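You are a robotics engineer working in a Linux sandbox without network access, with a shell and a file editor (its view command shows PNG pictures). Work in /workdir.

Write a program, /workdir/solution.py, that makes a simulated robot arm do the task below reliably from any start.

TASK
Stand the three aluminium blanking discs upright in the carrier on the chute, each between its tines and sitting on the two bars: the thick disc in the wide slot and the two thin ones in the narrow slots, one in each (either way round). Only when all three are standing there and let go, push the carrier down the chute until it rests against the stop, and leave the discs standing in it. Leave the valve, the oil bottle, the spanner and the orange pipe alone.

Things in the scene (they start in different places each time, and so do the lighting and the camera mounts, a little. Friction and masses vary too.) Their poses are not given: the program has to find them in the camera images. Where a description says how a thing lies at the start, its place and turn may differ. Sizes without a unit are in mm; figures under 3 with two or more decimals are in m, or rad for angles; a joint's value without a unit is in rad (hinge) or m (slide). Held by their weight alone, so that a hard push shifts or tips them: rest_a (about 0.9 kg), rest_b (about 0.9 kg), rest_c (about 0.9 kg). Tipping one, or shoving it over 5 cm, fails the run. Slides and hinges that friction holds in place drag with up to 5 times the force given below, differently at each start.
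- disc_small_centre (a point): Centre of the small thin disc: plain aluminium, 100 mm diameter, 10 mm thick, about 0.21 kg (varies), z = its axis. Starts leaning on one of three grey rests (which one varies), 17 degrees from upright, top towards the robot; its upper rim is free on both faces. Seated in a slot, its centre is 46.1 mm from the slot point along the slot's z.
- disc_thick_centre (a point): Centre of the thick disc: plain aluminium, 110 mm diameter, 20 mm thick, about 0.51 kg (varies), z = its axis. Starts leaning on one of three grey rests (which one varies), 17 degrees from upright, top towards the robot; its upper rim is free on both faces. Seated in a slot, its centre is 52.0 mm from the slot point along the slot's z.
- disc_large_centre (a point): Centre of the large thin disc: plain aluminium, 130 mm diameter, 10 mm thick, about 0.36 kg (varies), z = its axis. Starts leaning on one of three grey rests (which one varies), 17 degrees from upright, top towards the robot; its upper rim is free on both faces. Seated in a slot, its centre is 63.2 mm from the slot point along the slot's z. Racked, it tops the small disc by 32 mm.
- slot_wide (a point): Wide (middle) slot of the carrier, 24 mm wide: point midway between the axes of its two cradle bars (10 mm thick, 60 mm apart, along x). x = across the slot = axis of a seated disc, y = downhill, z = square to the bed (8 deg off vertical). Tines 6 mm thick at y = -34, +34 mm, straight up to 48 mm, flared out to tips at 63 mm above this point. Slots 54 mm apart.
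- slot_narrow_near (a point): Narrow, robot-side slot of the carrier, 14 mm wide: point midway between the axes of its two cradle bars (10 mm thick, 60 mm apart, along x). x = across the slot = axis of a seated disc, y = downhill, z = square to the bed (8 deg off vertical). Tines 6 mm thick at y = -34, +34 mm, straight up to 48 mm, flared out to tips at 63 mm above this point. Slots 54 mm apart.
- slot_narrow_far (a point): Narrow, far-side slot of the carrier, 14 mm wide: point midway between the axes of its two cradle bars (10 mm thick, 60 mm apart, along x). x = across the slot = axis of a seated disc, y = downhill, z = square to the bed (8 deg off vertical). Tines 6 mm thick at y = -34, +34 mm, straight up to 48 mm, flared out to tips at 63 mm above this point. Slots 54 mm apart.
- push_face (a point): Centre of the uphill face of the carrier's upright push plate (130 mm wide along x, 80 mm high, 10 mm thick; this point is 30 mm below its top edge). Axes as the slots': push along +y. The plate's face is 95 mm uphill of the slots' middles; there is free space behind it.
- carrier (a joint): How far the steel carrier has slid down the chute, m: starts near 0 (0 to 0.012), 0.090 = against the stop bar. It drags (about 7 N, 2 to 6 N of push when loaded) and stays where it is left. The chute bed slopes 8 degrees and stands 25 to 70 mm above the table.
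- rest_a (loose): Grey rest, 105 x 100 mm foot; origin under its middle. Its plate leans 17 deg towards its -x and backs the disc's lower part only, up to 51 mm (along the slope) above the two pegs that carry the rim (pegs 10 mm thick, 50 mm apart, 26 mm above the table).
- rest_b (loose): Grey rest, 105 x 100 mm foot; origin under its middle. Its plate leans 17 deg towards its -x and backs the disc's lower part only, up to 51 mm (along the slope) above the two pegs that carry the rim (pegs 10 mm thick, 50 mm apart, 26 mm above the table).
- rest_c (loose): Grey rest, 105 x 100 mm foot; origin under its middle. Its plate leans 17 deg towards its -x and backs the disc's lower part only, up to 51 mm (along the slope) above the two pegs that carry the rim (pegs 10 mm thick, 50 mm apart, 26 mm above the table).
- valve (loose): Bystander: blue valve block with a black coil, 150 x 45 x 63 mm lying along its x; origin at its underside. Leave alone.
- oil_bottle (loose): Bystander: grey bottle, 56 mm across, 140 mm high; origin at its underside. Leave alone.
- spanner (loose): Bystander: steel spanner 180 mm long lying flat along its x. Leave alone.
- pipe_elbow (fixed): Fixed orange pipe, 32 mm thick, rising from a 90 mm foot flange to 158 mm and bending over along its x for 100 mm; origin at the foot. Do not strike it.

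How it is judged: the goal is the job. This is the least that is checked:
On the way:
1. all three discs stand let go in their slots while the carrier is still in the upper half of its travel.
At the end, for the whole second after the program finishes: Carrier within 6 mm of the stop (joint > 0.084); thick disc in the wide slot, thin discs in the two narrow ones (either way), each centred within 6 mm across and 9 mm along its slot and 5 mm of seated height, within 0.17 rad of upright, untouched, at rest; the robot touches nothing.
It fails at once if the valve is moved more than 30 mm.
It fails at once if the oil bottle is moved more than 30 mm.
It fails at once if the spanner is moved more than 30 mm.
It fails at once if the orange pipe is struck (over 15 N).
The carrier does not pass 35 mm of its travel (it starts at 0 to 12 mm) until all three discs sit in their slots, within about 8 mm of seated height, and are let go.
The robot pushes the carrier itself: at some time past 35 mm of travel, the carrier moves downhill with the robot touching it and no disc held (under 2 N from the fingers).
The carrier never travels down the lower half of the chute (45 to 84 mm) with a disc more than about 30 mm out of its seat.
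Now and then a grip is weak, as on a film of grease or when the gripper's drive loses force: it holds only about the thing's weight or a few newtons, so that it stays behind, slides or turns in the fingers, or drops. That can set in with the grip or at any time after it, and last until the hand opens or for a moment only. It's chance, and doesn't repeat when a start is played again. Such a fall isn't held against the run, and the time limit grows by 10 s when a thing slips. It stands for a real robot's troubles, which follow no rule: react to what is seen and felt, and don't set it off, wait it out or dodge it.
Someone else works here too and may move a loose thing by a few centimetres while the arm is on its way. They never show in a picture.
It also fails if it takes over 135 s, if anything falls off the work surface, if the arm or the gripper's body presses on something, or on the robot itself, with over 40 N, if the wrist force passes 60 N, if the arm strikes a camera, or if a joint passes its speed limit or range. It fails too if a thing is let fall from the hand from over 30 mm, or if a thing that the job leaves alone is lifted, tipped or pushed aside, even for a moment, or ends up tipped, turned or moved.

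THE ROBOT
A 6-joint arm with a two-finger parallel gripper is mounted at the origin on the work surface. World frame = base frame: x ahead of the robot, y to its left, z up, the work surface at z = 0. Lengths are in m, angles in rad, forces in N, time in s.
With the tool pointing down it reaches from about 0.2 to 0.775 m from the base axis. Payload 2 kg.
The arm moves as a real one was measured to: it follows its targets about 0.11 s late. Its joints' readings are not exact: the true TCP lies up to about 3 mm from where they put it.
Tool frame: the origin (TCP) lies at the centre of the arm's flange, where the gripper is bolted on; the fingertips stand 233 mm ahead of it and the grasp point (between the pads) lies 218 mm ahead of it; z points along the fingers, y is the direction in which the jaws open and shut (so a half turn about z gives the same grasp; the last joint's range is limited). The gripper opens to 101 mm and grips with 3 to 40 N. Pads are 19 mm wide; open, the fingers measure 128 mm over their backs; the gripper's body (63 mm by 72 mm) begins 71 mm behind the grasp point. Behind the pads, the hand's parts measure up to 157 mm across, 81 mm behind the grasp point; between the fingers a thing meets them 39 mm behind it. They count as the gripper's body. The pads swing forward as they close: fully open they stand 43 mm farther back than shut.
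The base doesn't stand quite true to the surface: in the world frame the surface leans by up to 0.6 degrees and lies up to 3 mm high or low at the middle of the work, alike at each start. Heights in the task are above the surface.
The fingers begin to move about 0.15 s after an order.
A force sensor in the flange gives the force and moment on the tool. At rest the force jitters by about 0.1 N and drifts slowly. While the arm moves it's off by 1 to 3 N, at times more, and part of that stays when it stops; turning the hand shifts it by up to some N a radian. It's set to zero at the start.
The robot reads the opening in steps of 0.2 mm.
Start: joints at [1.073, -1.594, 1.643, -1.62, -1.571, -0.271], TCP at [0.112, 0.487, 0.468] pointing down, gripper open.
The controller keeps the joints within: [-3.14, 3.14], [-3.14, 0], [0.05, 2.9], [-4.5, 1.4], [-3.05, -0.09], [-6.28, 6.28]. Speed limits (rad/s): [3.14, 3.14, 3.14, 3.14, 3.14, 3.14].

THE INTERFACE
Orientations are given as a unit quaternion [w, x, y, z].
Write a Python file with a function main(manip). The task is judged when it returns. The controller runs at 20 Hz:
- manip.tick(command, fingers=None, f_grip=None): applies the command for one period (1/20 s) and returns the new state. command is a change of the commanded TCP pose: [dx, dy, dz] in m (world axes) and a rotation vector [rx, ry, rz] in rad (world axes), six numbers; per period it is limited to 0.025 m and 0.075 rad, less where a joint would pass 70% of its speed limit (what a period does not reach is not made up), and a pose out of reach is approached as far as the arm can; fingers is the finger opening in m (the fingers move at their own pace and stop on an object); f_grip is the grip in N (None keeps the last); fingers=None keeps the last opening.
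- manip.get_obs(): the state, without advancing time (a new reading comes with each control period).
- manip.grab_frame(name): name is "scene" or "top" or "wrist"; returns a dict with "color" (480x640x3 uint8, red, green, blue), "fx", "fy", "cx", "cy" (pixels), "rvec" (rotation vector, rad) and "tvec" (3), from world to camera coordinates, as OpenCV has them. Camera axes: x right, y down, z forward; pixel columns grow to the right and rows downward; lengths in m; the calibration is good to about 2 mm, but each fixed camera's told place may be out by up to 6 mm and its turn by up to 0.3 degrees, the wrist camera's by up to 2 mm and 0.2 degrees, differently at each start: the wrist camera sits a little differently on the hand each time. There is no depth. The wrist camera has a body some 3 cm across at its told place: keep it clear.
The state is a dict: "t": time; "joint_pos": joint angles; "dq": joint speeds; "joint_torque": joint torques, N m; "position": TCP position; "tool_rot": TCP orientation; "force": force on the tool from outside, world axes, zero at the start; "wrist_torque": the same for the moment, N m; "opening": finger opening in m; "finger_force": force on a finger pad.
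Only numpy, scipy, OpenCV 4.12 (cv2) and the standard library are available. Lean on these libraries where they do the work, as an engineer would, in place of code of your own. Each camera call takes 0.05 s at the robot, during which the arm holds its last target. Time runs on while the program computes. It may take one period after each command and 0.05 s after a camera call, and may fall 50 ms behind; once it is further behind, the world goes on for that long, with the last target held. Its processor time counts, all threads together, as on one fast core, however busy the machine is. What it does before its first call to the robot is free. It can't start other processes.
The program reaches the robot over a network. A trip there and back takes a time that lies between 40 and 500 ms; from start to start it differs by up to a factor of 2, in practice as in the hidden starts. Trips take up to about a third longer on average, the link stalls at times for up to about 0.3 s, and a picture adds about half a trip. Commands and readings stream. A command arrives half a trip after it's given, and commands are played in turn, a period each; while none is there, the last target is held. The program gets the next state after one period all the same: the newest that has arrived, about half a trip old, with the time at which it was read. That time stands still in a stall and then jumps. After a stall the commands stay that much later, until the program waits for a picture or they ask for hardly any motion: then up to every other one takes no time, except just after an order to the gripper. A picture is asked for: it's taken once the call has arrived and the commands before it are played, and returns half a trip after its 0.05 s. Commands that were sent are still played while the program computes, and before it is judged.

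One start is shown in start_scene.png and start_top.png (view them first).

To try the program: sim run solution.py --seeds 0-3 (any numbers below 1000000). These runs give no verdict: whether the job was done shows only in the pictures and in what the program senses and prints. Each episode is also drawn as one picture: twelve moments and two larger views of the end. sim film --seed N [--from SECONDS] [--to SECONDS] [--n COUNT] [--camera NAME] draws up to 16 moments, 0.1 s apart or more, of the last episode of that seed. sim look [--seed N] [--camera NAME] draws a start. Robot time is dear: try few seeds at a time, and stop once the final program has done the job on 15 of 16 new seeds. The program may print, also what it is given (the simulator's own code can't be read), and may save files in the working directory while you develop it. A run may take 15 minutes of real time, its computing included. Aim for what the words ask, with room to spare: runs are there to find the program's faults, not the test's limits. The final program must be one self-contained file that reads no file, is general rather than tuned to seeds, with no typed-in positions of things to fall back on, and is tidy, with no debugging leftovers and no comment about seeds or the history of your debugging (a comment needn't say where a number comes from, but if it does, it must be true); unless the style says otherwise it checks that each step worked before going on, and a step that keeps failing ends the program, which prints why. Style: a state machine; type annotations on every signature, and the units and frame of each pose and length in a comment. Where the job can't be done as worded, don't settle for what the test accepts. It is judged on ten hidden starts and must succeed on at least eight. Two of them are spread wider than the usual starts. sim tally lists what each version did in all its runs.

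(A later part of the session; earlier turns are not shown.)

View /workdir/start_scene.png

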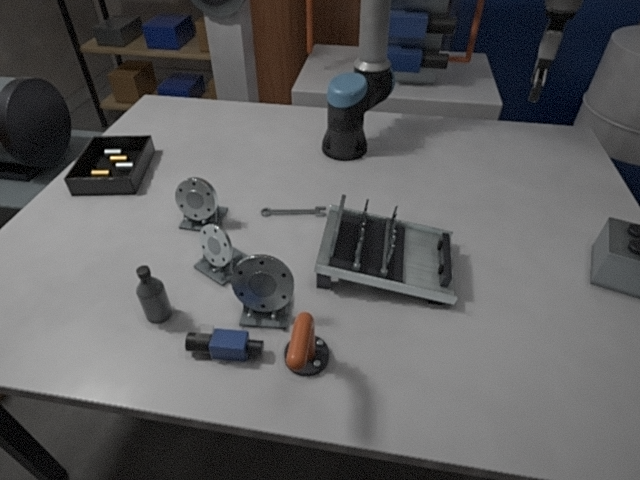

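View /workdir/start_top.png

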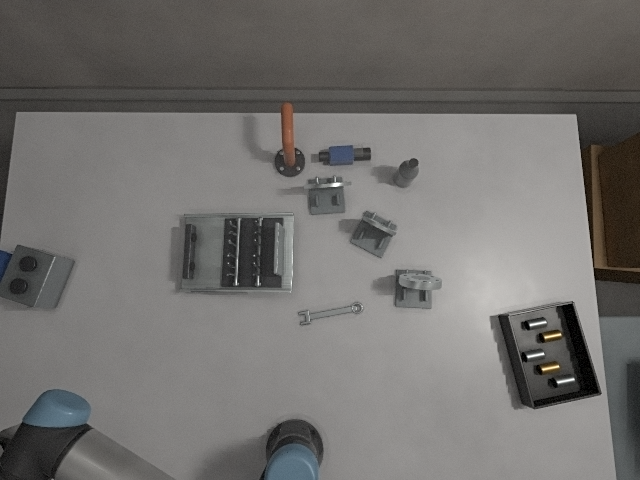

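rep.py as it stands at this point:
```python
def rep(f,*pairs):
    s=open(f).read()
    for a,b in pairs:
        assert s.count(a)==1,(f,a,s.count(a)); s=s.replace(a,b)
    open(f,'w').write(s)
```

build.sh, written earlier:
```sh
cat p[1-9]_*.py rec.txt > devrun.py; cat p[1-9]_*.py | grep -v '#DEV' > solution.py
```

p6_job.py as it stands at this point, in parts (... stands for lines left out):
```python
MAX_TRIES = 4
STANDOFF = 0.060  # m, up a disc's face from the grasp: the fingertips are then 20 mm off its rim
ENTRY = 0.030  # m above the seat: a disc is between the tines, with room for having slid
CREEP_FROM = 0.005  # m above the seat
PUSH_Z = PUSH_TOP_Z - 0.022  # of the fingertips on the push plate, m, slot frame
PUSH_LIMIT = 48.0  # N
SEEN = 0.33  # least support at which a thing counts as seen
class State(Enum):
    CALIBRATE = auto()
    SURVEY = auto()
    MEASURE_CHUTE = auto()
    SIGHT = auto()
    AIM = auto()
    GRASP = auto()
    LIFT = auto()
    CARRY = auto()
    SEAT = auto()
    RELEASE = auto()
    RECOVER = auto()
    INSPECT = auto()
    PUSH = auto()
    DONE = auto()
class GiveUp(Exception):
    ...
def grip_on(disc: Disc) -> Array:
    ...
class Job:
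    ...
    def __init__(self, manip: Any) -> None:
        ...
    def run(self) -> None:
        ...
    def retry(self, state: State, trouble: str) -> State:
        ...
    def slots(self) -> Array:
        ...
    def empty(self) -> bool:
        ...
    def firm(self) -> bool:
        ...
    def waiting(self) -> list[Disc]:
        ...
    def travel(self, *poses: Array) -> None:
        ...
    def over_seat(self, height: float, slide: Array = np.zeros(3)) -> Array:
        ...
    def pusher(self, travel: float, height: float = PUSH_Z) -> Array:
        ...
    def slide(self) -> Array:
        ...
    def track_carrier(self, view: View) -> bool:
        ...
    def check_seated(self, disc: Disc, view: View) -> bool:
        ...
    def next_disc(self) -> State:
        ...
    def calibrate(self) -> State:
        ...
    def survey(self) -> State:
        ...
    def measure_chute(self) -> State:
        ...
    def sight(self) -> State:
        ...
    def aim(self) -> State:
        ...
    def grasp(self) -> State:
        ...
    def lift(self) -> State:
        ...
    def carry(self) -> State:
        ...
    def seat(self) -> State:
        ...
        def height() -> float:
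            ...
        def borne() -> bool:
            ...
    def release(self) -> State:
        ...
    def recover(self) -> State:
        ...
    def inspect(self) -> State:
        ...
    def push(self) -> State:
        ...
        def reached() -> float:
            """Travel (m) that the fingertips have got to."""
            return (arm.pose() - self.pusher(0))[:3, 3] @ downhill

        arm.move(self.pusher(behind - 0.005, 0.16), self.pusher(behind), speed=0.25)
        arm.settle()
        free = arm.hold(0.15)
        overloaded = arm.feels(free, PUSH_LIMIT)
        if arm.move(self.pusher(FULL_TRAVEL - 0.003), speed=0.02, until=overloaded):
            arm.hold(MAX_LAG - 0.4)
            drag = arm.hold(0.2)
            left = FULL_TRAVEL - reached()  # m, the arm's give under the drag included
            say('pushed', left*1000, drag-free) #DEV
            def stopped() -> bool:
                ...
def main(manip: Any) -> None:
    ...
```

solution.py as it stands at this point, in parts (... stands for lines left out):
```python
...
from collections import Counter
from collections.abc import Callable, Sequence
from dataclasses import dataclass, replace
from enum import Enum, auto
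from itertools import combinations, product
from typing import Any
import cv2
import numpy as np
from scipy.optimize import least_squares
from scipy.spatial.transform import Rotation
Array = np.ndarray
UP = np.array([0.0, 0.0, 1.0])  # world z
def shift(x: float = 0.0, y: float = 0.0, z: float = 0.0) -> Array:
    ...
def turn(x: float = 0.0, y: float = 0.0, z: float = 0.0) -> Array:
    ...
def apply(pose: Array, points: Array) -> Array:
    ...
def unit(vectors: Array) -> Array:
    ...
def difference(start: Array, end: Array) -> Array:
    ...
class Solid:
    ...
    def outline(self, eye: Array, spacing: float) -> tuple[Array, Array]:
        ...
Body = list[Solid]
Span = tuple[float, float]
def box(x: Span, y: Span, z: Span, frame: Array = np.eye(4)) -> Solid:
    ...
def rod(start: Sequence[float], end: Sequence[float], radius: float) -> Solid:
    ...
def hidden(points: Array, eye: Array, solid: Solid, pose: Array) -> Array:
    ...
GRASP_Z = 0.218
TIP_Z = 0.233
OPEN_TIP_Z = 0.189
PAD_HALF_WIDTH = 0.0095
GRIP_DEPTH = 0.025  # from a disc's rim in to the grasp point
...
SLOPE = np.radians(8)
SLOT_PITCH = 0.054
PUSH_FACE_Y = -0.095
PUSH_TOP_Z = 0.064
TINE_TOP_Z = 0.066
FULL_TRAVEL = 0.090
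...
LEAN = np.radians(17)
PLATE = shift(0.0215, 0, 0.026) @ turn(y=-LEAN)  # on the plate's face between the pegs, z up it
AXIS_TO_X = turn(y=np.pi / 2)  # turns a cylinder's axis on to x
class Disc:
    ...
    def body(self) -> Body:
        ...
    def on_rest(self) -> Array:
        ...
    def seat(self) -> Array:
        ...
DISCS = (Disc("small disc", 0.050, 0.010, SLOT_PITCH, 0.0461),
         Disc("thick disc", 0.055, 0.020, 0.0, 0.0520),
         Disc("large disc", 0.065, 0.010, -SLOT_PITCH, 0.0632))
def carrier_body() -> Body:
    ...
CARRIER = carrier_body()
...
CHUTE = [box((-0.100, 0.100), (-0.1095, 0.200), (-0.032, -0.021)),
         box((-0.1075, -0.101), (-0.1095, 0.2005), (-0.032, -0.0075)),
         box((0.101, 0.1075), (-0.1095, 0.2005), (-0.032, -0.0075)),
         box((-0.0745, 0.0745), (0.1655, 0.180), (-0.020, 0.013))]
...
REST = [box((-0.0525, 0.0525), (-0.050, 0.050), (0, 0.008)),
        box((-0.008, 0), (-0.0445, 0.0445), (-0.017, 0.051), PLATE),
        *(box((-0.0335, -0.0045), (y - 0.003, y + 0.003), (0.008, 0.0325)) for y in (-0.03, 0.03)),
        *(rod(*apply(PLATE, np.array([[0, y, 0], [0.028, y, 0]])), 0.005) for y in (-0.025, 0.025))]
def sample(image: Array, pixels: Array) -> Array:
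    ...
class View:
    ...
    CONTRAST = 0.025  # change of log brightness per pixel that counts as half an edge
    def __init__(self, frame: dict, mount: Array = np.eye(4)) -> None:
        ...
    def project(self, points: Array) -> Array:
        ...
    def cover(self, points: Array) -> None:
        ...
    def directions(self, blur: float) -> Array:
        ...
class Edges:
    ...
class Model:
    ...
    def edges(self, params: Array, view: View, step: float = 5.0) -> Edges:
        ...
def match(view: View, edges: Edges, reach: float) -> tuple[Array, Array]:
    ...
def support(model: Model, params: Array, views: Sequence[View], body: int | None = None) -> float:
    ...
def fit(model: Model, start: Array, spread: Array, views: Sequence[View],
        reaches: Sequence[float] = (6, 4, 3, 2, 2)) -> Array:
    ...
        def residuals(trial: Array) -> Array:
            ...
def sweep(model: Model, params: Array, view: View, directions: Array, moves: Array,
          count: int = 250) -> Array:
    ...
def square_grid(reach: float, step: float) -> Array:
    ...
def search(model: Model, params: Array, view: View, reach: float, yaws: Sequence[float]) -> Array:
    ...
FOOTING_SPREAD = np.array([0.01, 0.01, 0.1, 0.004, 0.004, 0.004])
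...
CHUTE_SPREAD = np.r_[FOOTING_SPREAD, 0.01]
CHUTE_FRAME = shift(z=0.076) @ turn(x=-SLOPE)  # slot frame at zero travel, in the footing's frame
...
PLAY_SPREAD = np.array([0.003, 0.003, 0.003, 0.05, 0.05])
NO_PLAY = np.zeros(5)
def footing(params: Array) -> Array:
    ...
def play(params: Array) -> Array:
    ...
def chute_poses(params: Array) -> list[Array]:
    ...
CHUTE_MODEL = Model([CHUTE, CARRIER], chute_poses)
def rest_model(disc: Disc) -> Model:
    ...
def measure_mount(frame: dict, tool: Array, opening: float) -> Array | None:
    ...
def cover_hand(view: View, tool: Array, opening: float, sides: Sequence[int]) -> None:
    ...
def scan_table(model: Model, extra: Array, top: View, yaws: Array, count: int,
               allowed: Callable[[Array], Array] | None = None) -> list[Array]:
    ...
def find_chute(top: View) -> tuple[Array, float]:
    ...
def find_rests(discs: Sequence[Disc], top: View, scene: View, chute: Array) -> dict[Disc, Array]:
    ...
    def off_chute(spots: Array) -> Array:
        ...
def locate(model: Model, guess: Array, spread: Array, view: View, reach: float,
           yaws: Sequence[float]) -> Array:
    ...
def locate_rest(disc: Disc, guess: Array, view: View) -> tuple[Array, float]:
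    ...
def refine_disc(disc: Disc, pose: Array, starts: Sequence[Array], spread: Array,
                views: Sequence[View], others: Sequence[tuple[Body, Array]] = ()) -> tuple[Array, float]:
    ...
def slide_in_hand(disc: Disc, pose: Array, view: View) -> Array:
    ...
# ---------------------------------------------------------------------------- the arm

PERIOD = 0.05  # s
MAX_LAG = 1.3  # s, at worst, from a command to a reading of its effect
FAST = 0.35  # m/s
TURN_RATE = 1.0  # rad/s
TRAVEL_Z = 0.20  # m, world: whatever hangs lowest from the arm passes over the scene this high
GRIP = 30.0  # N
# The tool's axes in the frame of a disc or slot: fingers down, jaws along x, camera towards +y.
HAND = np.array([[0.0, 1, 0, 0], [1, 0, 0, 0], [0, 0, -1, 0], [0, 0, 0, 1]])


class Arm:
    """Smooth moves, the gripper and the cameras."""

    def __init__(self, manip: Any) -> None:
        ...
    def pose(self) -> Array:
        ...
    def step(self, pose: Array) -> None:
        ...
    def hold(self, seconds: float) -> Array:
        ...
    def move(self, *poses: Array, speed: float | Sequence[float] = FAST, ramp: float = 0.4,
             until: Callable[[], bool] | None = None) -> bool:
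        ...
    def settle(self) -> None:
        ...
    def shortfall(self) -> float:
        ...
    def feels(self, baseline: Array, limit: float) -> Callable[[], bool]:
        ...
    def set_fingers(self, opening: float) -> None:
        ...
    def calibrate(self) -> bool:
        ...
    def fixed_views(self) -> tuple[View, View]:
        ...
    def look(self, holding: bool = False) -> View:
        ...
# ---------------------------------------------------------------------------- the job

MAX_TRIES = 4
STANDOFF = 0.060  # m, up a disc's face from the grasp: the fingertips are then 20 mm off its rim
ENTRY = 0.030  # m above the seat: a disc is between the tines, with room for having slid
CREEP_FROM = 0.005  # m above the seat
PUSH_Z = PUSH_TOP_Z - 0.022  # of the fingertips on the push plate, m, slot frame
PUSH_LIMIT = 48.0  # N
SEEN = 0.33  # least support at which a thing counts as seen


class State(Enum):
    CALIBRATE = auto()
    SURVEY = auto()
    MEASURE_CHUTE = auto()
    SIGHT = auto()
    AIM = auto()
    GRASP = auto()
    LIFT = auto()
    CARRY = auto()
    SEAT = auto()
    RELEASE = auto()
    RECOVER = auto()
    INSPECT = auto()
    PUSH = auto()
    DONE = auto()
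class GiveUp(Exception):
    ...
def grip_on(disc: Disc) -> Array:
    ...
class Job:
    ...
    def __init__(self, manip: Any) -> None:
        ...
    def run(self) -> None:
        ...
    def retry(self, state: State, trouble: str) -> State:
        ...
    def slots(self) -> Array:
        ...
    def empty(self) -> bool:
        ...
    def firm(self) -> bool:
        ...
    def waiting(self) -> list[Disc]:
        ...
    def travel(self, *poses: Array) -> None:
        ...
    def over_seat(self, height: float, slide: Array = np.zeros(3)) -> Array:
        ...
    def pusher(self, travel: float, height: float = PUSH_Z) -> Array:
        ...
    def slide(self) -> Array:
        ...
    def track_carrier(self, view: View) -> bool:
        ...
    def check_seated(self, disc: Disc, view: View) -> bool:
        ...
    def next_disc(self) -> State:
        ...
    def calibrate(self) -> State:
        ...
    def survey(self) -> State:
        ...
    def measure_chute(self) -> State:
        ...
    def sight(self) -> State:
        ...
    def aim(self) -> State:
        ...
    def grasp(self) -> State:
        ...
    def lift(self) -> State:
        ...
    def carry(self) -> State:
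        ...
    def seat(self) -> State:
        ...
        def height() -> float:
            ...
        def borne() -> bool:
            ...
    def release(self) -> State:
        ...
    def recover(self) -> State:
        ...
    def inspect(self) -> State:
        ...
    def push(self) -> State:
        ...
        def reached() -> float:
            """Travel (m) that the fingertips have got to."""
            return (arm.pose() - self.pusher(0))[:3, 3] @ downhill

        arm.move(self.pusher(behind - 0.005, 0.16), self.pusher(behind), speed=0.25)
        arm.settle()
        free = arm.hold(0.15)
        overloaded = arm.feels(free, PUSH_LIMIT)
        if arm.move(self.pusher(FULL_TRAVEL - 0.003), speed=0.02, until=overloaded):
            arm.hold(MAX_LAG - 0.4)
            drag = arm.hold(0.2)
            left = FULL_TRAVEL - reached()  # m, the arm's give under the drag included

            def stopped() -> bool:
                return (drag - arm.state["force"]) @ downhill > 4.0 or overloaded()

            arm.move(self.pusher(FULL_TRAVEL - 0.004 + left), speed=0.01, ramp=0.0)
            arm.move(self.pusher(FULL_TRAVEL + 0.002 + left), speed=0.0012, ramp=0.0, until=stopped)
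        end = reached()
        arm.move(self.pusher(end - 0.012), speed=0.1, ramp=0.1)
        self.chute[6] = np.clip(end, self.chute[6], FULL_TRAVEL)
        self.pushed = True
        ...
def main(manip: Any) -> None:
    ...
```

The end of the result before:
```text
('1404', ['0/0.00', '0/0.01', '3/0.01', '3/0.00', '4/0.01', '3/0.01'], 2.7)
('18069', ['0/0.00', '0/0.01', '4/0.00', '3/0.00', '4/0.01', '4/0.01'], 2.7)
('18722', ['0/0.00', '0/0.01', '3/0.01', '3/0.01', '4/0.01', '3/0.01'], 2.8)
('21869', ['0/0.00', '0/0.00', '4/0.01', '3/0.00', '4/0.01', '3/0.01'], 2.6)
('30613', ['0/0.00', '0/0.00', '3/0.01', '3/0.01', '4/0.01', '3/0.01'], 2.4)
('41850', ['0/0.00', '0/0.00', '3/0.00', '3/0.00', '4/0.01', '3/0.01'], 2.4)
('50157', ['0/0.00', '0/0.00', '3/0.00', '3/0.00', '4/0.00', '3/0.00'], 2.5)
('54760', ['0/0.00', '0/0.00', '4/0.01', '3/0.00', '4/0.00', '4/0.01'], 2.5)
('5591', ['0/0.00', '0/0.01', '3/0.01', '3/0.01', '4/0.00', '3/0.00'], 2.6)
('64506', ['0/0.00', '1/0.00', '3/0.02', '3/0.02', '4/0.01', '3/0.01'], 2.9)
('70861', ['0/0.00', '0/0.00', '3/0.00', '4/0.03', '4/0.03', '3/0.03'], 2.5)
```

```bash
cd /workdir; cat > fault.txt <<'E'

_F={'loose':None,'done':set()}
_tick=_Rec.tick
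def _ftick(s,c,f=None,g=None):
    if _F['loose'] is not None and f>0.001: _F['loose']=None
    if _F['loose'] is not None:
        st=dict(_tick(s,c,_F['loose'],g)); st['finger_force']=26. if st['opening']<_F['loose']+.001 else 0.
        if _F.get('n',0)>0:
            _F['n']-=1
            if _F['n']==0: _F['loose']=None
        return st
    return _tick(s,c,f,g)
_Rec.tick=_ftick
def _wrap(name,k,act):
    old=getattr(Job,name)
    def new(self):
        if self.disc is DISCS[k] and (name,k) not in _F['done']: _F['done'].add((name,k)); say('FAULT',name); act(self)
        return old(self)
    setattr(Job,name,new)
def _loose(j): _F['loose']=j.disc.thickness+.0003
def _drop(j): _loose(j);_F['n']=16
def _moved(j): j.rests[j.disc]=j.rests[j.disc]+[.03,-.03,.2,0,0,0]
E
(cat devrun.py fault.txt; echo "_wrap('aim',0,_moved);_wrap('lift',1,_loose);_wrap('seat',2,_loose);_wrap('sight',2,_moved)") > f1.py
(cat devrun.py fault.txt; echo "_wrap('carry',0,_drop);_wrap('seat',1,_loose)") > f2.py
sim run f1.py --seeds 11; sim run f2.py --seeds 12
```

```text
seed 11: ran (89.3 s, 5.64 s of it while the program computed)
  peaks (forces smoothed over 0.04 s; joint_speed as a share of its limit): {'wrist_N': 15.87, 'joint_speed': 0.46}
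  printed:
    7.4 f4 chute [ 601.69  204.25 -184.26    1.14   -1.91   -1.87    4.74] 0.5861 0.5882
    10.8 f5 sight small disc [  391.65  -454.41 -1112.08    -0.41    -1.53    -0.52] [ 2.94  2.07 -2.17] [0.5  0.28 0.3 ]
    10.8 f5 FAULT aim
    12.8 s: the small disc has been moved
    14.7 f7 sight small disc [  391.6   -454.34 -1113.94     0.17    -3.11     0.18] [-0.2   0.94  3.67] [0.53 0.26 0.3 ]
    16.8 f8 aim [ 0.6  -0.05  3.06 -1.18] 0.588 [ 0.23 -0.19  0.23 -7.18 -0.73] 0.6304
    19.2 f8 closed 0.0093 26.3402
    20.4 f9 lift [-0.45  0.36  1.09] 0.0093 25.8007
    24.9 f10 entry [-0.24  0.44  0.23] 0.0093 25.7879 [-0.37 -0.51 -1.11]
    27.2 f10 touch True 0.5375 [0.34 2.11 3.06] 26.213
    29.5 f11 track [ 0.1  -0.02] 0.005 0.005 0.5164
    29.5 f11 seated? small disc [-0.51  0.43  0.53 -3.11 -0.93] 0.5963
    31.5 f12 sight thick disc [ 579.01  -93.89 -406.4    -0.21   -1.83   -4.17] [ 4.32 -1.29 20.26] [0.54 0.27]
    33.5 f13 aim [ 0.48 -0.22  4.22 -0.74] 0.5472 [ 0.27 -0.08  0.17 -9.23 -0.22] 0.5927
    35.9 f13 closed 0.0194 27.063
    35.9 f13 FAULT lift
    37.0 f14 lift [ -0.19  -0.32 -12.7 ] 0.0203 26.0
    38.1 s: the thick disc slips in the fingers
    40.0 f15 sight thick disc [ 579.12  -94.03 -405.28   -0.19   -3.86   -6.89] [-0.38  0.08 -3.1 ] [0.53 0.25]
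    41.8 f16 aim [ 0.35 -0.05  3.54 -0.49] 0.5579 [ 0.21 -0.09  0.15 -7.54 -1.08] 0.6016
    44.2 f16 closed 0.0194 27.0354
    45.3 f17 lift [ 0.04 -0.67 -1.66] 0.0194 26.7202
    48.8 f18 entry [-0.1   0.17 -0.15] 0.0194 26.7387 [-0.03  0.16 -3.31]
    51.4 f18 touch True -0.7446 [-0.35  1.58  4.05] 27.4075
    53.6 f19 track [-0.26  0.03] 0.005 0.0052 0.5259
    53.6 f19 seated? thick disc [-0.33  0.38  0.53 -5.57  0.17] 0.6417
    53.6 f19 FAULT sight
    56.3 f20 sight large disc [ 478.45 -265.86   85.97    0.42    1.25   -8.12] [ -25.44   30.41 -197.11] [0.46]
    58.1 f21 aim [ 1.59  0.32  4.43 -1.72] 0.4953 [ 0.31 -0.19  0.23 -8.21  1.03] 0.553
    60.5 f21 closed 0.0093 26.2085
    61.6 f22 lift [ 0.2  -0.37 -2.63] 0.0093 26.0189
    65.1 f22 FAULT seat
    65.9 f23 entry [ 0.03  0.34 -1.45] 0.0102 26.0 [-0.03 -0.52  0.63]
    70.5 f23 touch False -8.0034 [-0.01  0.08  0.45] 26.0
    70.8 s: the large disc is not felt to reach its seat
    71.5 f24 entry [  0.38   0.09 -11.78] 0.0102 26.0 [-0.34 -0.1   0.16]
    73.7 f25 track [-0.52  0.08] 0.006 0.006 0.5107
    73.7 f25 seated? large disc [ 0.42  0.24  0.02 -3.1  -1.66] 0.6166
    75.2 f26 track [ 0.57 -0.11] 0.005 0.0053 0.5777
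    75.2 f26 seated? small disc [-0.74  0.27  1.99 -5.12  1.2 ] 0.5767
    75.2 f26 seated? thick disc [-0.08  0.33  2.19 -3.7   1.24] 0.8935
    75.2 f26 seated? large disc [ 0.25  0.07 -1.68 -5.97 -1.09] 0.5539
    83.3 f26 pushed 3.7195 [-0.79 -8.36  2.9 ]
    85.8 f26 end 90.9665 [ -2.82 -11.96   5.08]
    87.7 f27 track [ 0.51 -0.12] 0.089 0.089 0.589
    87.7 f27 seated? small disc [-0.55  0.14  1.7  -5.67 -0.18] 0.5824
    87.7 f27 seated? thick disc [-0.09  0.22  2.59 -2.15  1.18] 0.8914
    87.7 f27 seated? large disc [ 0.46  0.24 -0.96 -4.62 -2.27] 0.594
    Done: the discs stand in the carrier, and the carrier is at the stop.
    d/r_45845.pkl
seed 11 drawn, picture: /workdir/pics/film_24_11.png
1 run
seed 12: ran (96.49 s, 7.04 s of it while the program computed)
  peaks (forces smoothed over 0.04 s; joint_speed as a share of its limit): {'wrist_N': 19.71, 'joint_speed': 0.39}
  printed:
    7.5 f4 chute [ 541.97  290.89 -126.14    1.05   -6.58    4.12    1.92] 0.4879 0.654
    9.7 f5 sight small disc [ 566.52    1.42 -161.68    1.47   -0.97   -1.72] [-3.07 -3.29 -9.25] [0.55 0.29 0.3 ]
    11.9 f6 aim [ 1.74 -1.34  3.59 -4.38] 0.5695 [-0.04  0.13  0.87 -4.5  -3.12] 0.6687
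    14.4 f6 closed 0.0093 26.4914
    15.6 f7 lift [-0.16 -0.6  -1.05] 0.0093 25.8962
    15.6 f7 FAULT carry
    17.4 s: the small disc has dropped from the fingers
    19.8 f8 track [-0.1   0.02] 0.002 0.0024 0.7116
    19.8 f8 seated? small disc [-0.35 -0.61 -0.08 77.24 36.23] 0.1541
    28.6 f11 sight small disc [ 566.21    1.5  -161.11    1.38   -0.69   -1.15] [-2.99 -3.19 -7.35] [0.58 0.29 0.32]
    30.6 f12 aim [ 1.69 -1.26  2.87 -4.03] 0.5757 [-0.11  0.09  0.63 -1.16 -2.48] 0.667
    33.1 f12 closed 0.0093 26.5516
    34.3 f13 lift [-0.63  0.32  0.97] 0.0093 25.8913
    38.0 f14 entry [-0.58  0.67  0.9 ] 0.0093 25.8553 [-0.42 -0.2  -1.75]
    40.1 f14 touch True 1.7579 [-0.27  1.45  3.47] 26.4637
    42.4 f15 track [ 0.11 -0.02] 0.002 0.0024 0.6118
    42.4 f15 seated? small disc [-0.94  0.34  0.93 -5.77 -1.29] 0.6325
    45.3 f16 sight thick disc [ 523.59 -264.52 -216.61    1.18   -1.89   -2.81] [-2.7  -4.09 -7.58] [0.56 0.25]
    47.4 f17 aim [ 1.96 -1.1   2.28 -3.65] 0.5728 [-0.13  0.06  0.45 -2.26 -3.73] 0.6722
    49.9 f17 closed 0.0194 27.5247
    51.1 f18 lift [-0.23 -0.76 -4.34] 0.0194 28.9556
    54.6 f18 FAULT seat
    55.4 f19 entry [-0.53  0.47 -1.84] 0.0203 26.0 [-0.69 -0.4  -0.31]
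    60.0 f19 touch False -7.9936 [-0.06  0.28  1.03] 26.0
    60.3 s: the thick disc is not felt to reach its seat
    61.0 f20 entry [-0.75  0.99 -8.86] 0.0203 26.0 [-1.04  0.13 -0.29]
    63.4 f21 track [-0.28 -0.01] 0.003 0.0037 0.5397
    63.4 f21 seated? thick disc [-0.82  0.11  0.84 -5.94  1.25] 0.6837
    66.0 f22 sight large disc [ 679.4  -150.25   33.51    2.78    1.16   -5.73] [-1.53 -3.57 -3.89] [0.5]
    67.8 f23 aim [ 0.73 -0.3   0.49 -2.06] 0.51 [  0.39  -0.09   0.16 -10.94  -0.64] 0.5882
    70.3 f23 closed 0.0093 23.7515
    71.5 f24 lift [-0.18 -0.42 -1.06] 0.0093 25.9761
    75.6 f25 entry [-0.37  0.61  1.01] 0.0093 25.9618 [-0.78 -0.25 -3.38]
    78.3 f25 touch True -0.297 [-0.53  0.68  4.43] 26.6813
    80.9 f26 track [-0.68  0.02] 0.004 0.004 0.5045
    80.9 f26 seated? large disc [-0.28  0.02  0.3  -2.47 -0.89] 0.704
    82.4 f27 track [ 0.76 -0.11] 0.003 0.0033 0.6092
    82.4 f27 seated? small disc [-1.24  0.16  2.19 -6.75  0.57] 0.6219
    82.4 f27 seated? thick disc [-0.58  0.12  2.74 -5.22  1.48] 0.8946
    82.4 f27 seated? large disc [-0.07 -0.09 -0.42 -2.71  1.26] 0.6685
    90.6 f27 pushed 3.5853 [-2.03 -7.8   7.36]
    92.9 f27 end 90.6369 [ -3.6  -11.56   9.98]
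    94.8 f28 track [ 0.33 -0.13] 0.089 0.0894 0.6337
    94.8 f28 seated? small disc [-1.17 -0.02  2.58 -4.72 -1.2 ] 0.6326
    94.8 f28 seated? thick disc [-0.46 -0.01  3.26 -5.37  1.63] 0.9041
    94.8 f28 seated? large disc [ 0.07 -0.12  0.13 -2.11  0.66] 0.7039
    Done: the discs stand in the carrier, and the carrier is at the stop.
    d/r_32693.pkl
seed 12 drawn, picture: /workdir/pics/film_25_12.png
1 run
```

```bash
cd /workdir; python3 - <<'E'
from rep import rep
rep('p6_job.py',("            say('pushed'","            sideways = drag - free - downhill * ((drag - free) @ downhill)  # N, world axes\n            ease = shift(*sideways / STIFFNESS)  # yields to the friction on the push plate\n            say('pushed'"),
("arm.move(self.pusher(FULL_TRAVEL - 0.004 + left)","arm.move(ease @ self.pusher(FULL_TRAVEL - 0.004 + left)"),
("arm.move(self.pusher(FULL_TRAVEL + 0.002 + left)","arm.move(ease @ self.pusher(FULL_TRAVEL + 0.002 + left)"),
("PUSH_LIMIT = 48.0","PUSH_LIMIT = 50.0"))
rep('p5_arm.py',("GRIP = 30.0  # N\n","GRIP = 30.0  # N\nSTIFFNESS = 12e3  # N/m, roughly, of the arm at the fingertips\n"))
E
sh build.sh; awk 'length>110{print FILENAME":"FNR": "length}' solution.py; grep -n "say(\|DEV" solution.py; sed -n '/seeing the things/,$p' solution.py
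```

```text
solution.py:455: 111
# ---------------------------------------------------------------------------- seeing the things

# A footing is six numbers, world frame: x, y (m), yaw (rad), z (m), tilts about x and y (rad).
FOOTING_SPREAD = np.array([0.01, 0.01, 0.1, 0.004, 0.004, 0.004])
# The chute's parameters: its footing and the carrier's travel (m).
CHUTE_SPREAD = np.r_[FOOTING_SPREAD, 0.01]
CHUTE_FRAME = shift(z=0.076) @ turn(x=-SLOPE)  # slot frame at zero travel, in the footing's frame
# A disc's play is five numbers, its own frame: x, y, z (m) and turns about y and z (rad).
PLAY_SPREAD = np.array([0.003, 0.003, 0.003, 0.05, 0.05])
NO_PLAY = np.zeros(5)


def footing(params: Array) -> Array:
    """Pose of a footing."""
    return shift(params[0], params[1], params[3]) @ turn(params[4], params[5]) @ turn(z=params[2])


def play(params: Array) -> Array:
    """Pose of a disc in the frame that it would have without play."""
    return shift(*params[:3]) @ turn(0, *params[3:])


def chute_poses(params: Array) -> list[Array]:
    """Poses of the chute and of the carrier (the slot frame)."""
    chute = footing(params) @ CHUTE_FRAME
    return [chute, chute @ shift(y=params[6])]


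CHUTE_MODEL = Model([CHUTE, CARRIER], chute_poses)


def rest_model(disc: Disc) -> Model:
    """A rest with a disc on it; the parameters are the rest's footing."""
    return Model([REST, disc.body()], lambda p: [footing(p), footing(p) @ disc.on_rest()])


def measure_mount(frame: dict, tool: Array, opening: float) -> Array | None:
    """True wrist camera in the told one's frame, from where the fully open fingertips show."""
    width, length, gap = (-PAD_HALF_WIDTH, PAD_HALF_WIDTH), (0.162, OPEN_TIP_Z), opening / 2  # m, tool
    pads = [box(width, (side * gap, side * (gap + 0.002)), length) for side in (-1, 1)]
    ends = [box((PAD_HALF_WIDTH - 0.0005, PAD_HALF_WIDTH), (side * (gap + 0.004), side * (gap + 0.010)),
                (OPEN_TIP_Z - 0.0005, OPEN_TIP_Z)) for side in (-1, 1)]
    view = View(frame)
    model = Model([pads + ends], lambda p: [shift(*view.pose[:3, :3] @ -p) @ tool])
    fits = [fit(model, np.r_[start, 0], np.full(3, 0.002), [view], (5, 3, 2))
            for start in square_grid(0.0015, 0.0015)]
    offset = max(fits, key=lambda p: support(model, p, [view]))
    return shift(*offset) if support(model, offset, [view]) > 0.3 else None


def cover_hand(view: View, tool: Array, opening: float, sides: Sequence[int]) -> None:
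    """Blank out the gripper at pose tool, at most half open (m); sides are its fingers' signs of y."""
    gap = opening / 2
    # Fingertip, inner link and outer link, each by its two ends: half x, y, y, z; m, tool frame.
    parts = [((0.010, gap, gap + 0.015, TIP_Z + 0.001), (0.010, gap, gap + 0.016, 0.198)),
             ((0.008, gap + 0.003, gap + 0.016, 0.200), (0.008, 0.004, 0.016, 0.130)),
             ((0.016, gap + 0.008, gap + 0.028, 0.196), (0.016, 0.010, 0.042, 0.120))]
    for side, ends in product(sides, parts):
        corners = [list(product((-x, x), (side * a, side * b), (z,))) for x, a, b, z in ends]
        view.cover(apply(tool, np.vstack(corners)))
    view.cover(apply(tool, np.array(list(product((-0.022, 0.022), (-0.03, 0.03), (0.08, 0.13))))))


def scan_table(model: Model, extra: Array, top: View, yaws: Array, count: int,
               allowed: Callable[[Array], Array] | None = None) -> list[Array]:
    """The best few placings of a model within the arm's reach: x, y (m, world), yaw (rad), extra."""
    tile, step = 0.15, 0.006  # m; a thing looks much the same all over one tile
    moves = square_grid(tile, step)
    directions = top.directions(1.5)
    darker = top.grey < 0.85 * cv2.morphologyEx(cv2.blur(top.grey, (5, 5)), cv2.MORPH_CLOSE, np.ones((91, 91)))
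    found = []
    for centre in np.array(list(product((0.35, 0.65), (-0.6, -0.3, 0.0, 0.3, 0.6)))):  # m, world
        spots = np.c_[centre + moves, np.zeros(len(moves))]
        taken = sample(darker.astype(np.uint8), top.project(spots)[None])[0] > 0
        taken &= np.linalg.norm(spots, axis=1) < 0.88
        if allowed is not None:
            taken &= allowed(spots)
        for yaw in yaws if taken.any() else ():
            scores = sweep(model, np.r_[centre, yaw, extra], top, directions, moves[taken], 120)
            found.append(np.c_[scores, spots[taken, :2], np.full(len(scores), yaw)])
    table, best = np.vstack(found), []
    while len(table) and len(best) < count:
        row = table[table[:, 0].argmax()]
        best.append(np.r_[row[1:], extra])
        table = table[(np.hypot(*(table - row).T[1:3]) > 0.03) | (np.abs(table[:, 3] - row[3]) > 0.5)]
    return best


def find_chute(top: View) -> tuple[Array, float]:
    """Rough parameters of the chute, and their support."""
    plain = Model([CHUTE, CARRIER[:4]], chute_poses)
    spread = CHUTE_SPREAD * [1, 1, 1, 0, 0, 0, 1]
    guesses = scan_table(plain, np.array([0, 0, 0, 0.006]), top, np.radians(np.arange(-48, 49, 6)), 4)
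    fits = [fit(plain, search(plain, guess, top, 0.012, (-0.04, 0, 0.04)), spread, [top], (3, 2))
            for guess in guesses]
    return max(((params, support(plain, params, [top])) for params in fits), key=lambda pair: pair[1])


def find_rests(discs: Sequence[Disc], top: View, scene: View, chute: Array) -> dict[Disc, Array]:
    """Rough footing of the rest that each disc leans on; empty if they are not all found."""
    to_chute = np.linalg.inv(footing(chute) @ shift(y=0.045))

    def off_chute(spots: Array) -> Array:
        """Which spots (m, world) leave room for a rest beside the chute."""
        return (np.abs(apply(to_chute, spots)[:, :2]) > (0.13, 0.18)).any(1)

    options = []
    for disc in discs:
        model, rated = rest_model(disc), []
        guesses = scan_table(model, np.zeros(3), top, np.radians(np.arange(-96, 73, 8)), 14, off_chute)
        rough = [search(model, guess, top, 0.03, (-0.08, 0, 0.08)) for guess in guesses]
        for guess in sorted(rough, key=lambda p: -support(model, p, [top]))[:5]:
            above = fit(model, guess, FOOTING_SPREAD * [1, 1, 1, 0, 0, 0], [top], (2, 2))
            aside = fit(model, search(model, above, scene, 0.024, (0,)), FOOTING_SPREAD, [scene], (2, 2))
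            marks = [support(model, above, [top], 0), support(model, above, [top], 1),
                     support(model, aside, [scene])]
            rated.append((np.mean(marks), above))
        options.append([pair for pair in rated if pair[0] > 0.44])
    choices = [choice for choice in product(*options)
               if all(np.hypot(*(a[1] - b[1])[:2]) > 0.09 for a, b in combinations(choice, 2))]
    best = max(choices, key=lambda choice: sum(mark for mark, _ in choice), default=())
    return {disc: params for disc, (_, params) in zip(discs, best)}


def locate(model: Model, guess: Array, spread: Array, view: View, reach: float,
           yaws: Sequence[float]) -> Array:
    """A model's parameters from one wrist view, within reach (m) and turns (rad) of a guess."""
    rough = search(model, guess, view, reach, yaws)
    return fit(model, search(model, rough, view, 0.008, (-0.03, 0, 0.03)), spread, [view], (4, 3, 2))


def locate_rest(disc: Disc, guess: Array, view: View) -> tuple[Array, float]:
    """Footing of a rest that may have been moved from guess, and the support for disc on it."""
    model = rest_model(disc)
    fits = [locate(model, guess, FOOTING_SPREAD, view, 0.07, np.arange(-0.42, 0.43, 0.07)),
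            locate(model, guess, FOOTING_SPREAD, view, 0.025, (0,))]
    marks = [np.sqrt(support(model, p, [view], 0) * support(model, p, [view], 1)) for p in fits]
    return fits[np.argmax(marks)], max(marks)


def refine_disc(disc: Disc, pose: Array, starts: Sequence[Array], spread: Array,
                views: Sequence[View], others: Sequence[tuple[Body, Array]] = ()) -> tuple[Array, float]:
    """A disc's play about pose, and its support; others are bodies, with poses, that may hide it."""
    model = Model([disc.body()], lambda p: [pose @ play(p)], others)
    starts = sorted(starts, key=lambda p: -support(model, p, views))[:3]
    fits = [fit(model, start, spread, views, (4, 3, 2)) for start in starts]
    return max(((p, support(model, p, views)) for p in fits), key=lambda pair: pair[1])


def slide_in_hand(disc: Disc, pose: Array, view: View) -> Array:
    """How far (m, disc frame) a disc has slid between the pads from its pose as gripped."""
    model = Model([disc.body()], lambda p: [pose @ shift(*p)])
    moves = np.insert(square_grid(0.028, 0.001) - (0, 0.014), 0, 0, axis=1)  # m, disc frame
    scores = sweep(model, np.zeros(3), view, view.directions(1.0), moves @ pose[:3, :3].T, 400)
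    starts = [moves[scores.argmax()], *(z * UP for z in np.arange(-0.03, 0.005, 0.005))]
    fits = [fit(model, start, np.array([0.001, 0.01, 0.01]), [view], (6, 3, 2)) for start in starts]
    return max(fits, key=lambda p: support(model, p, [view]))


# ---------------------------------------------------------------------------- the arm

PERIOD = 0.05  # s
MAX_LAG = 1.3  # s, at worst, from a command to a reading of its effect
FAST = 0.35  # m/s
TURN_RATE = 1.0  # rad/s
TRAVEL_Z = 0.20  # m, world: whatever hangs lowest from the arm passes over the scene this high
GRIP = 30.0  # N
STIFFNESS = 12e3  # N/m, roughly, of the arm at the fingertips
# The tool's axes in the frame of a disc or slot: fingers down, jaws along x, camera towards +y.
HAND = np.array([[0.0, 1, 0, 0], [1, 0, 0, 0], [0, 0, -1, 0], [0, 0, 0, 1]])


class Arm:
    """Smooth moves, the gripper and the cameras."""

    def __init__(self, manip: Any) -> None:
        self.manip = manip
        self.state = manip.get_obs()
        self.target = self.pose()  # commanded TCP pose
        self.fingers = float(self.state["opening"])  # commanded opening, m
        self.mount = np.eye(4)  # true wrist camera, in the told one's frame
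        self.tool_in_camera = np.eye(4)  # TCP pose, true wrist camera's frame

    def pose(self) -> Array:
        """TCP pose as last read."""
        w, *xyz = self.state["tool_rot"]
        return shift(*self.state["position"]) @ turn(*Rotation.from_quat([*xyz, w]).as_rotvec())

    def step(self, pose: Array) -> None:
        """Command a nearby TCP pose for one period."""
        self.state = self.manip.tick(difference(self.target, pose), self.fingers, GRIP)
        self.target = pose

    def hold(self, seconds: float) -> Array:
        """Stand still; returns the mean force (N, world axes) meanwhile."""
        forces = []
        for _ in range(round(seconds / PERIOD)):
            self.step(self.target)
            forces.append(self.state["force"])
        return np.mean(forces, axis=0)

    def move(self, *poses: Array, speed: float | Sequence[float] = FAST, ramp: float = 0.4,
             until: Callable[[], bool] | None = None) -> bool:
        """Pass through TCP poses at speed (m/s, or one per leg), eased over ramp (s); False if cut short."""
        start = self.target
        knots = np.array([difference(start, pose) for pose in (start, *poses)])
        legs = np.linalg.norm(np.diff(knots, axis=0).reshape(-1, 2, 3), axis=2)
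        times = np.r_[0, np.cumsum(np.maximum(legs[:, 0] / speed, legs[:, 1] / TURN_RATE) + 1e-6)]
        window = np.hanning(round(ramp / PERIOD) + 3)[1:-1]
        clock = np.arange(-ramp + PERIOD, times[-1] + ramp + PERIOD, PERIOD)
        path = [np.convolve(np.interp(clock, times, knot), window / window.sum(), "valid")
                for knot in knots.T]
        for point in np.transpose(path):
            if until is not None and until():
                return False
            pose = turn(*point[3:]) @ start
            pose[:3, 3] = start[:3, 3] + point[:3]
            self.step(pose)
        return True

    def settle(self) -> None:
        """Wait, for the longest lag at most, until the readings show the arm at its target."""
        sent = self.state["t"]
        while self.state["t"] < sent + MAX_LAG and self.shortfall() > 0.0008:
            self.step(self.target)

    def shortfall(self) -> float:
        """Distance from the TCP as last read to its target, m."""
        return float(np.linalg.norm(self.state["position"] - self.target[:3, 3]))

    def feels(self, baseline: Array, limit: float) -> Callable[[], bool]:
        """A test for the force leaving baseline (N, world axes) by more than limit (N)."""
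        return lambda: np.linalg.norm(self.state["force"] - baseline) > limit

    def set_fingers(self, opening: float) -> None:
        """Order an opening (m) and wait until the fingers are there or squeeze something."""
        self.fingers, sent = opening, self.state["t"]
        while self.state["t"] < sent + MAX_LAG + 0.6:
            gap = self.state["opening"] - opening
            if abs(gap) < 0.001 or (gap > 0 and self.state["finger_force"] > 0.7 * GRIP):
                return
            self.step(self.target)

    def calibrate(self) -> bool:
        """Measure how the wrist camera sits on the hand, with the fingers fully open."""
        frame = self.manip.grab_frame("wrist")
        mount = measure_mount(frame, self.pose(), self.state["opening"])
        if mount is None:
            return False
        self.mount = mount
        self.tool_in_camera = View(frame, mount).to_camera @ self.pose()
        return True

    def fixed_views(self) -> tuple[View, View]:
        """Pictures of the top and the scene camera."""
        return View(self.manip.grab_frame("top")), View(self.manip.grab_frame("scene"))

    def look(self, holding: bool = False) -> View:
        """A wrist picture, taken once the arm has caught up with its target."""
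        self.hold(0.15)
        view = View(self.manip.grab_frame("wrist"), self.mount)
        self.step(self.target)
        self.settle()
        if self.shortfall() > 0.002 and np.abs(self.state["dq"]).max() < 0.01:
            self.target = self.pose()  # the controller dropped part of a move
        sides = (-1,) if holding else (-1, 1)  # a held disc is in front of the finger at +y
        cover_hand(view, view.pose @ self.tool_in_camera, self.state["opening"], sides)
        return view


# ---------------------------------------------------------------------------- the job

MAX_TRIES = 4
STANDOFF = 0.060  # m, up a disc's face from the grasp: the fingertips are then 20 mm off its rim
ENTRY = 0.030  # m above the seat: a disc is between the tines, with room for having slid
CREEP_FROM = 0.005  # m above the seat
PUSH_Z = PUSH_TOP_Z - 0.022  # of the fingertips on the push plate, m, slot frame
PUSH_LIMIT = 50.0  # N
SEEN = 0.33  # least support at which a thing counts as seen


class State(Enum):
    CALIBRATE = auto()
    SURVEY = auto()
    MEASURE_CHUTE = auto()
    SIGHT = auto()
    AIM = auto()
    GRASP = auto()
    LIFT = auto()
    CARRY = auto()
    SEAT = auto()
    RELEASE = auto()
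    RECOVER = auto()
    INSPECT = auto()
    PUSH = auto()
    DONE = auto()


class GiveUp(Exception):
    """The job cannot go on; the message says why."""
< truncated lines 302-333 >
...ouble] += 1
        if self.failures[self.disc, trouble] >= MAX_TRIES:
            raise GiveUp(f"{trouble} ({MAX_TRIES} times)")
        print(f"{self.arm.state['t']:.1f} s: {trouble}")
        return state

    def slots(self) -> Array:
        """Pose of the slot frame."""
        return chute_poses(self.chute)[1]

    def empty(self) -> bool:
        """Whether the shut fingers' opening says that the disc is not between them."""
        return abs(self.arm.state["opening"] - self.disc.thickness) > 0.003

    def firm(self) -> bool:
        """Whether the fingers squeeze the disc."""
        return not self.empty() and self.arm.state["finger_force"] > 0.5 * GRIP

    def waiting(self) -> list[Disc]:
        return [disc for disc in DISCS if disc not in self.racked]

    def travel(self, *poses: Array) -> None:
        """Raise the empty hand clear of the scene, then pass through TCP poses."""
        rise = max(0.0, TRAVEL_Z + 0.02 - apply(self.arm.target, TIP_Z * UP)[2])  # m
        self.arm.move(self.arm.target @ shift(z=-rise), *poses)

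    def over_seat(self, height: float, slide: Array = np.zeros(3)) -> Array:
        """TCP pose that has the disc height (m) above its seat, after a slide (m, disc frame)."""
        upright = self.slots() @ self.disc.seat() @ shift(z=height) @ turn(x=SLOPE)
        return upright @ shift(*-slide) @ grip_on(self.disc)

    def pusher(self, travel: float, height: float = PUSH_Z) -> Array:
        """TCP pose with the shut fingertips on the push face at travel and height (m, slot frame)."""
        face = chute_poses(self.chute)[0] @ shift(0, PUSH_FACE_Y + travel, height)
        return face @ turn(x=SLOPE) @ shift(0, -PAD_HALF_WIDTH, TIP_Z) @ HAND

    def slide(self) -> Array:
        """Look at how far (m, disc frame) the disc has slid in the fingers."""
        view = self.arm.look(holding=True)
        gripped = view.pose @ self.arm.tool_in_camera @ np.linalg.inv(grip_on(self.disc))
        return slide_in_hand(self.disc, gripped, view)

    def track_carrier(self, view: View) -> bool:
        """Update the carrier's travel from a wrist view; False if the view does not show it."""
        load = [replace(solid, pose=pose @ solid.pose)
                for disc, pose in self.racked.items() for solid in disc.body()]
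        travels = np.arange(-0.002, FULL_TRAVEL + 0.003, 0.001)  # m
        moves = np.outer(travels - self.chute[6], self.slots()[:3, 1])
        alone = Model([CARRIER + load], lambda p: chute_poses(p)[1:])
        rough = travels[sweep(alone, self.chute, view, view.directions(1.5), moves, 800).argmax()]
        model = Model([CHUTE, CARRIER + load], chute_poses)
        spread = CHUTE_SPREAD * (0.02, 0.02, 0, 0, 0, 0, 1)
        chute = fit(model, np.r_[self.chute[:6], rough], spread, [view], (3, 2))
        if support(model, chute, [view], 1) < SEEN:
            return False
        self.chute = chute
        return True

    def check_seated(self, disc: Disc, view: View) -> bool:
        """Whether the view shows a disc seated in its slot; keeps self.racked up to date."""
        self.racked.pop(disc, None)
        slots = self.slots()
        others = [(CARRIER, slots), *((other.body(), slots @ pose) for other, pose in self.racked.items())]
        starts = [np.array([x, 0, 0, lean, 0]) for x, lean in product((-0.002, 0, 0.002), (-0.06, 0, 0.06))]
        found, mark = refine_disc(disc, slots @ disc.seat(), starts, PLAY_SPREAD, [view], others)
        if mark > SEEN and (np.abs(found) < (0.005, 0.005, 0.005, 0.15, 0.15)).all():
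            self.racked[disc] = disc.seat() @ play(found)
        return disc in self.racked

    def next_disc(self) -> State:
        if not self.waiting():
            return State.INSPECT
        self.disc = self.waiting()[0]
        return State.SIGHT

    # ------------------------------------------------------------------------ states

    def calibrate(self) -> State:
        """Measure the wrist camera's mount against the fingertips."""
        if not self.arm.calibrate():
            return self.retry(State.CALIBRATE, "the wrist camera does not show the fingertips")
        return State.SURVEY

    def survey(self) -> State:
        """Find the chute and the discs roughly, in the fixed cameras."""
        top, scene = self.arm.fixed_views()
        self.chute, mark = find_chute(top)
        if mark < SEEN:
            return self.retry(State.SURVEY, "the chute is not found")
        self.rests = find_rests(DISCS, top, scene, self.chute)
        if not self.rests:
            return self.retry(State.SURVEY, "the discs are not all found")
        return State.MEASURE_CHUTE

    def measure_chute(self) -> State:
        """Measure the chute and the carrier from two wrist pictures."""
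        self.arm.fingers, views = 0.038, []
        middle = footing(self.chute) @ shift(0.02, 0.01, CHUTE_FRAME[2, 3])
        for tilt in (-0.35, 0.0):
            self.travel(middle @ turn(x=tilt) @ shift(z=0.385) @ HAND)
            views.append(self.arm.look())
        rough = [locate(CHUTE_MODEL, self.chute, CHUTE_SPREAD, view, 0.025, (0,)) for view in views]
        start = max(rough, key=lambda params: support(CHUTE_MODEL, params, views))
        chute = fit(CHUTE_MODEL, start, CHUTE_SPREAD, views, (8, 5, 3, 2))
        if min(support(CHUTE_MODEL, chute, views, body) for body in (0, 1)) < SEEN:
            return self.retry(State.MEASURE_CHUTE, "the wrist camera does not show the carrier")
        self.chute = chute
        return self.next_disc()

    def sight(self) -> State:
        """Look down on the disc's rest, and make sure which disc is on it."""
        self.arm.fingers = self.disc.thickness + 0.028
        guess = self.rests[self.disc]
        self.travel(footing(guess) @ shift(0.015, -0.02, 0.445) @ HAND)
        self.sighting = self.arm.look()
        found = {disc: locate_rest(disc, guess, self.sighting) for disc in self.waiting()}
        seen = max(found, key=lambda disc: found[disc][1])
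        rest, mark = found[seen]
        if mark < SEEN:
            return self.retry(State.RECOVER, f"the {self.disc.name} is not seen on its rest")
        self.rests[self.disc], self.rests[seen] = self.rests[seen], rest
        if seen is not self.disc:
            return self.retry(State.SIGHT, f"this rest does not hold the {self.disc.name}")
        return State.AIM

    def aim(self) -> State:
        """Line the fingers up just off the rim and look again, in case the rest was moved."""
        disc, guess = self.disc, self.rests[self.disc]
        self.arm.move(footing(guess) @ disc.on_rest() @ shift(z=STANDOFF) @ grip_on(disc), speed=0.25)
        view = self.arm.look()
        rest, mark = locate_rest(disc, guess, view)
        if mark < 0.9 * SEEN:  # edge on, less of a disc shows
            return self.retry(State.SIGHT, f"the {disc.name} is not seen under the fingers")
        self.rests[disc] = rest
        if np.hypot(*(rest - guess)[:2]) > 0.006 or abs(rest[2] - guess[2]) > 0.06:
            return self.retry(State.SIGHT, f"the {disc.name} has been moved")
        views = [self.sighting, view]
        base = footing(fit(rest_model(disc), rest, FOOTING_SPREAD, views, (3, 2)))
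        found, _ = refine_disc(disc, base @ disc.on_rest(), [NO_PLAY], PLAY_SPREAD, views, [(REST, base)])
        self.pick = base @ disc.on_rest() @ play(found)
        return State.GRASP

    def grasp(self) -> State:
        """Slide the fingers down both faces and close them."""
        arm, disc = self.arm, self.disc
        clear = self.pick @ shift(z=STANDOFF - 0.005) @ grip_on(disc)
        bump = arm.feels(arm.state["force"], 8.0)
        if arm.move(clear, self.pick @ grip_on(disc), speed=0.08, until=bump):
            arm.settle()
        if bump():
            arm.move(clear, ramp=0.1)
            return self.retry(State.SIGHT, f"the fingers met something on the way to the {disc.name}")
        arm.set_fingers(0.0)
        if not self.firm():
            arm.set_fingers(disc.thickness + 0.028)
            return self.retry(State.SIGHT, f"no firm grip on the {disc.name}")
        return State.LIFT

    def lift(self) -> State:
        """Lift the disc off the pegs and check that it came along; if not, set it back."""
        arm, disc, height = self.arm, self.disc, 0.012  # m, up the disc's face
        arm.move(self.pick @ shift(0.001, 0, height) @ grip_on(disc), speed=0.08, ramp=0.3)
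        slide = self.slide()
        if self.firm() and np.linalg.norm(slide) < 0.007:
            return State.CARRY
        arm.move(self.pick @ shift(z=np.clip(0.001 - slide[2], 0, height)) @ grip_on(disc), speed=0.03)
        arm.set_fingers(disc.thickness + 0.028)
        return self.retry(State.SIGHT, f"the {disc.name} slips in the fingers")

    def carry(self) -> State:
        """Take the disc up, across, and down between its tines."""
        arm, disc = self.arm, self.disc
        held = arm.target @ np.linalg.inv(grip_on(disc))
        rise = max(0.0, TRAVEL_Z + disc.radius - held[2, 3]) / held[2, 2]  # m, up the disc's face
        above = TRAVEL_Z + disc.radius - (self.slots() @ disc.seat())[2, 3]  # m, over the seat
        if arm.move(arm.target @ shift(z=-rise), self.over_seat(above), self.over_seat(ENTRY),
                    speed=(0.25, FAST, 0.16), ramp=0.55, until=self.empty):
            return State.SEAT
        arm.hold(0.5)
        if self.empty():
            return self.retry(State.RECOVER, f"the {disc.name} has dropped from the fingers")
        return self.retry(State.CARRY, f"the {disc.name} shifts in the fingers")

    def seat(self) -> State:
        """Lower the disc, allowing for any slide, until the bars take its weight."""
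        arm, disc = self.arm, self.disc
        slide = self.slide()
        hanging = arm.hold(0.1)

        def height() -> float:
            """Of the disc above its seat, m."""
            return (arm.pose() - self.over_seat(0, slide))[:3, 3] @ self.slots()[:3, 2]

        def borne() -> bool:
            limit = 3.0 if arm.shortfall() < 0.005 else 9.0  # N; fast motion upsets the sensor
            return (arm.state["force"] - hanging)[2] > limit or self.empty()

        if self.empty():
            return self.retry(State.RECOVER, f"the {disc.name} has dropped from the fingers")
        if height() < CREEP_FROM:  # it has slid down on to the bars
            return State.RELEASE
        if arm.move(self.over_seat(CREEP_FROM, slide), self.over_seat(-0.008, slide),
                    speed=(0.04, 0.004), ramp=0.2, until=borne):
            arm.hold(0.5)
        felt, stopped_at = borne(), height()
        if not felt or stopped_at > 2 * CREEP_FROM:
            arm.move(self.over_seat(max(stopped_at, 0) + 0.008, slide), speed=0.1, ramp=0.1)
            return self.retry(State.SEAT, f"the {disc.name} is not felt to reach its seat")
        arm.move(self.over_seat(stopped_at, slide), ramp=0.0)
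        return State.RELEASE

    def release(self) -> State:
        """Let go, draw the fingers up, and check that the disc stands in its slot."""
        self.arm.set_fingers(self.disc.thickness + 0.018)
        raised = shift(z=0.08) @ self.over_seat(0)
        self.arm.move(raised, raised @ shift(y=-0.03), speed=0.2)  # aside, to see the disc's face
        view = self.arm.look()
        if self.track_carrier(view) and self.check_seated(self.disc, view):
            return self.next_disc()
        return self.retry(State.RECOVER, f"the {self.disc.name} is not seen seated")

    def recover(self) -> State:
        """Look for a disc that has gone astray: in its slot first, then on the rests."""
        arm, disc = self.arm, self.disc
        lookout = self.over_seat(0.10) @ shift(-0.02, -0.04, 0)
        arm.set_fingers(disc.thickness + 0.018)
        self.travel(lookout)
        view = arm.look()
        if self.track_carrier(view) and self.check_seated(disc, view):
            return self.next_disc()
        self.travel(self.home)
        arm.settle()
        rests = find_rests(self.waiting(), *arm.fixed_views(), self.chute)
        if not rests:
            raise GiveUp(f"the {disc.name} is not in its slot and the discs to be racked are not all "
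                         "on rests; a disc lying flat is too wide for the gripper")
        self.rests = rests
        self.travel(lookout)
        return State.SIGHT

    def inspect(self) -> State:
        """Check from above that all the discs stand, and how far the carrier has travelled."""
        self.arm.fingers = 0.0
        self.travel(self.slots() @ turn(x=SLOPE) @ shift(0.02, -0.025, 0.39) @ HAND)
        view = self.arm.look()
        if not self.track_carrier(view):
            return self.retry(State.INSPECT, "the wrist camera does not show the carrier")
        for disc in DISCS:
            if not self.check_seated(disc, view):
                self.disc = disc
                return self.retry(State.RECOVER, f"the {disc.name} is not seen seated")
        if self.chute[6] > FULL_TRAVEL - 0.003:
            return State.DONE
        return self.retry(State.PUSH, "the carrier is short of the stop") if self.pushed else State.PUSH

    def push(self) -> State:
        """Push the carrier with the shut fingertips, slowly at the end, until the stop is felt."""
        arm, behind = self.arm, self.chute[6] - 0.012  # m of travel
        downhill = self.slots()[:3, 1]

        def reached() -> float:
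            """Travel (m) that the fingertips have got to."""
            return (arm.pose() - self.pusher(0))[:3, 3] @ downhill

        arm.move(self.pusher(behind - 0.005, 0.16), self.pusher(behind), speed=0.25)
        arm.settle()
        free = arm.hold(0.15)
        overloaded = arm.feels(free, PUSH_LIMIT)
        if arm.move(self.pusher(FULL_TRAVEL - 0.003), speed=0.02, until=overloaded):
            arm.hold(MAX_LAG - 0.4)
            drag = arm.hold(0.2)
            left = FULL_TRAVEL - reached()  # m, the arm's give under the drag included
            sideways = drag - free - downhill * ((drag - free) @ downhill)  # N, world axes
            ease = shift(*sideways / STIFFNESS)  # yields to the friction on the push plate

            def stopped() -> bool:
                return (drag - arm.state["force"]) @ downhill > 4.0 or overloaded()

            arm.move(ease @ self.pusher(FULL_TRAVEL - 0.004 + left), speed=0.01, ramp=0.0)
            arm.move(ease @ self.pusher(FULL_TRAVEL + 0.002 + left), speed=0.0012, ramp=0.0, until=stopped)
        end = reached()
        arm.move(self.pusher(end - 0.012), speed=0.1, ramp=0.1)
        self.chute[6] = np.clip(end, self.chute[6], FULL_TRAVEL)
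        self.pushed = True
        return State.INSPECT


def main(manip: Any) -> None:
    cv2.setNumThreads(1)
    job = Job(manip)
    try:
        job.run()
        print("Done: the discs stand in the carrier, and the carrier is at the stop.")
    except GiveUp as reason:
        print(f"Stopped: {reason}.")
```

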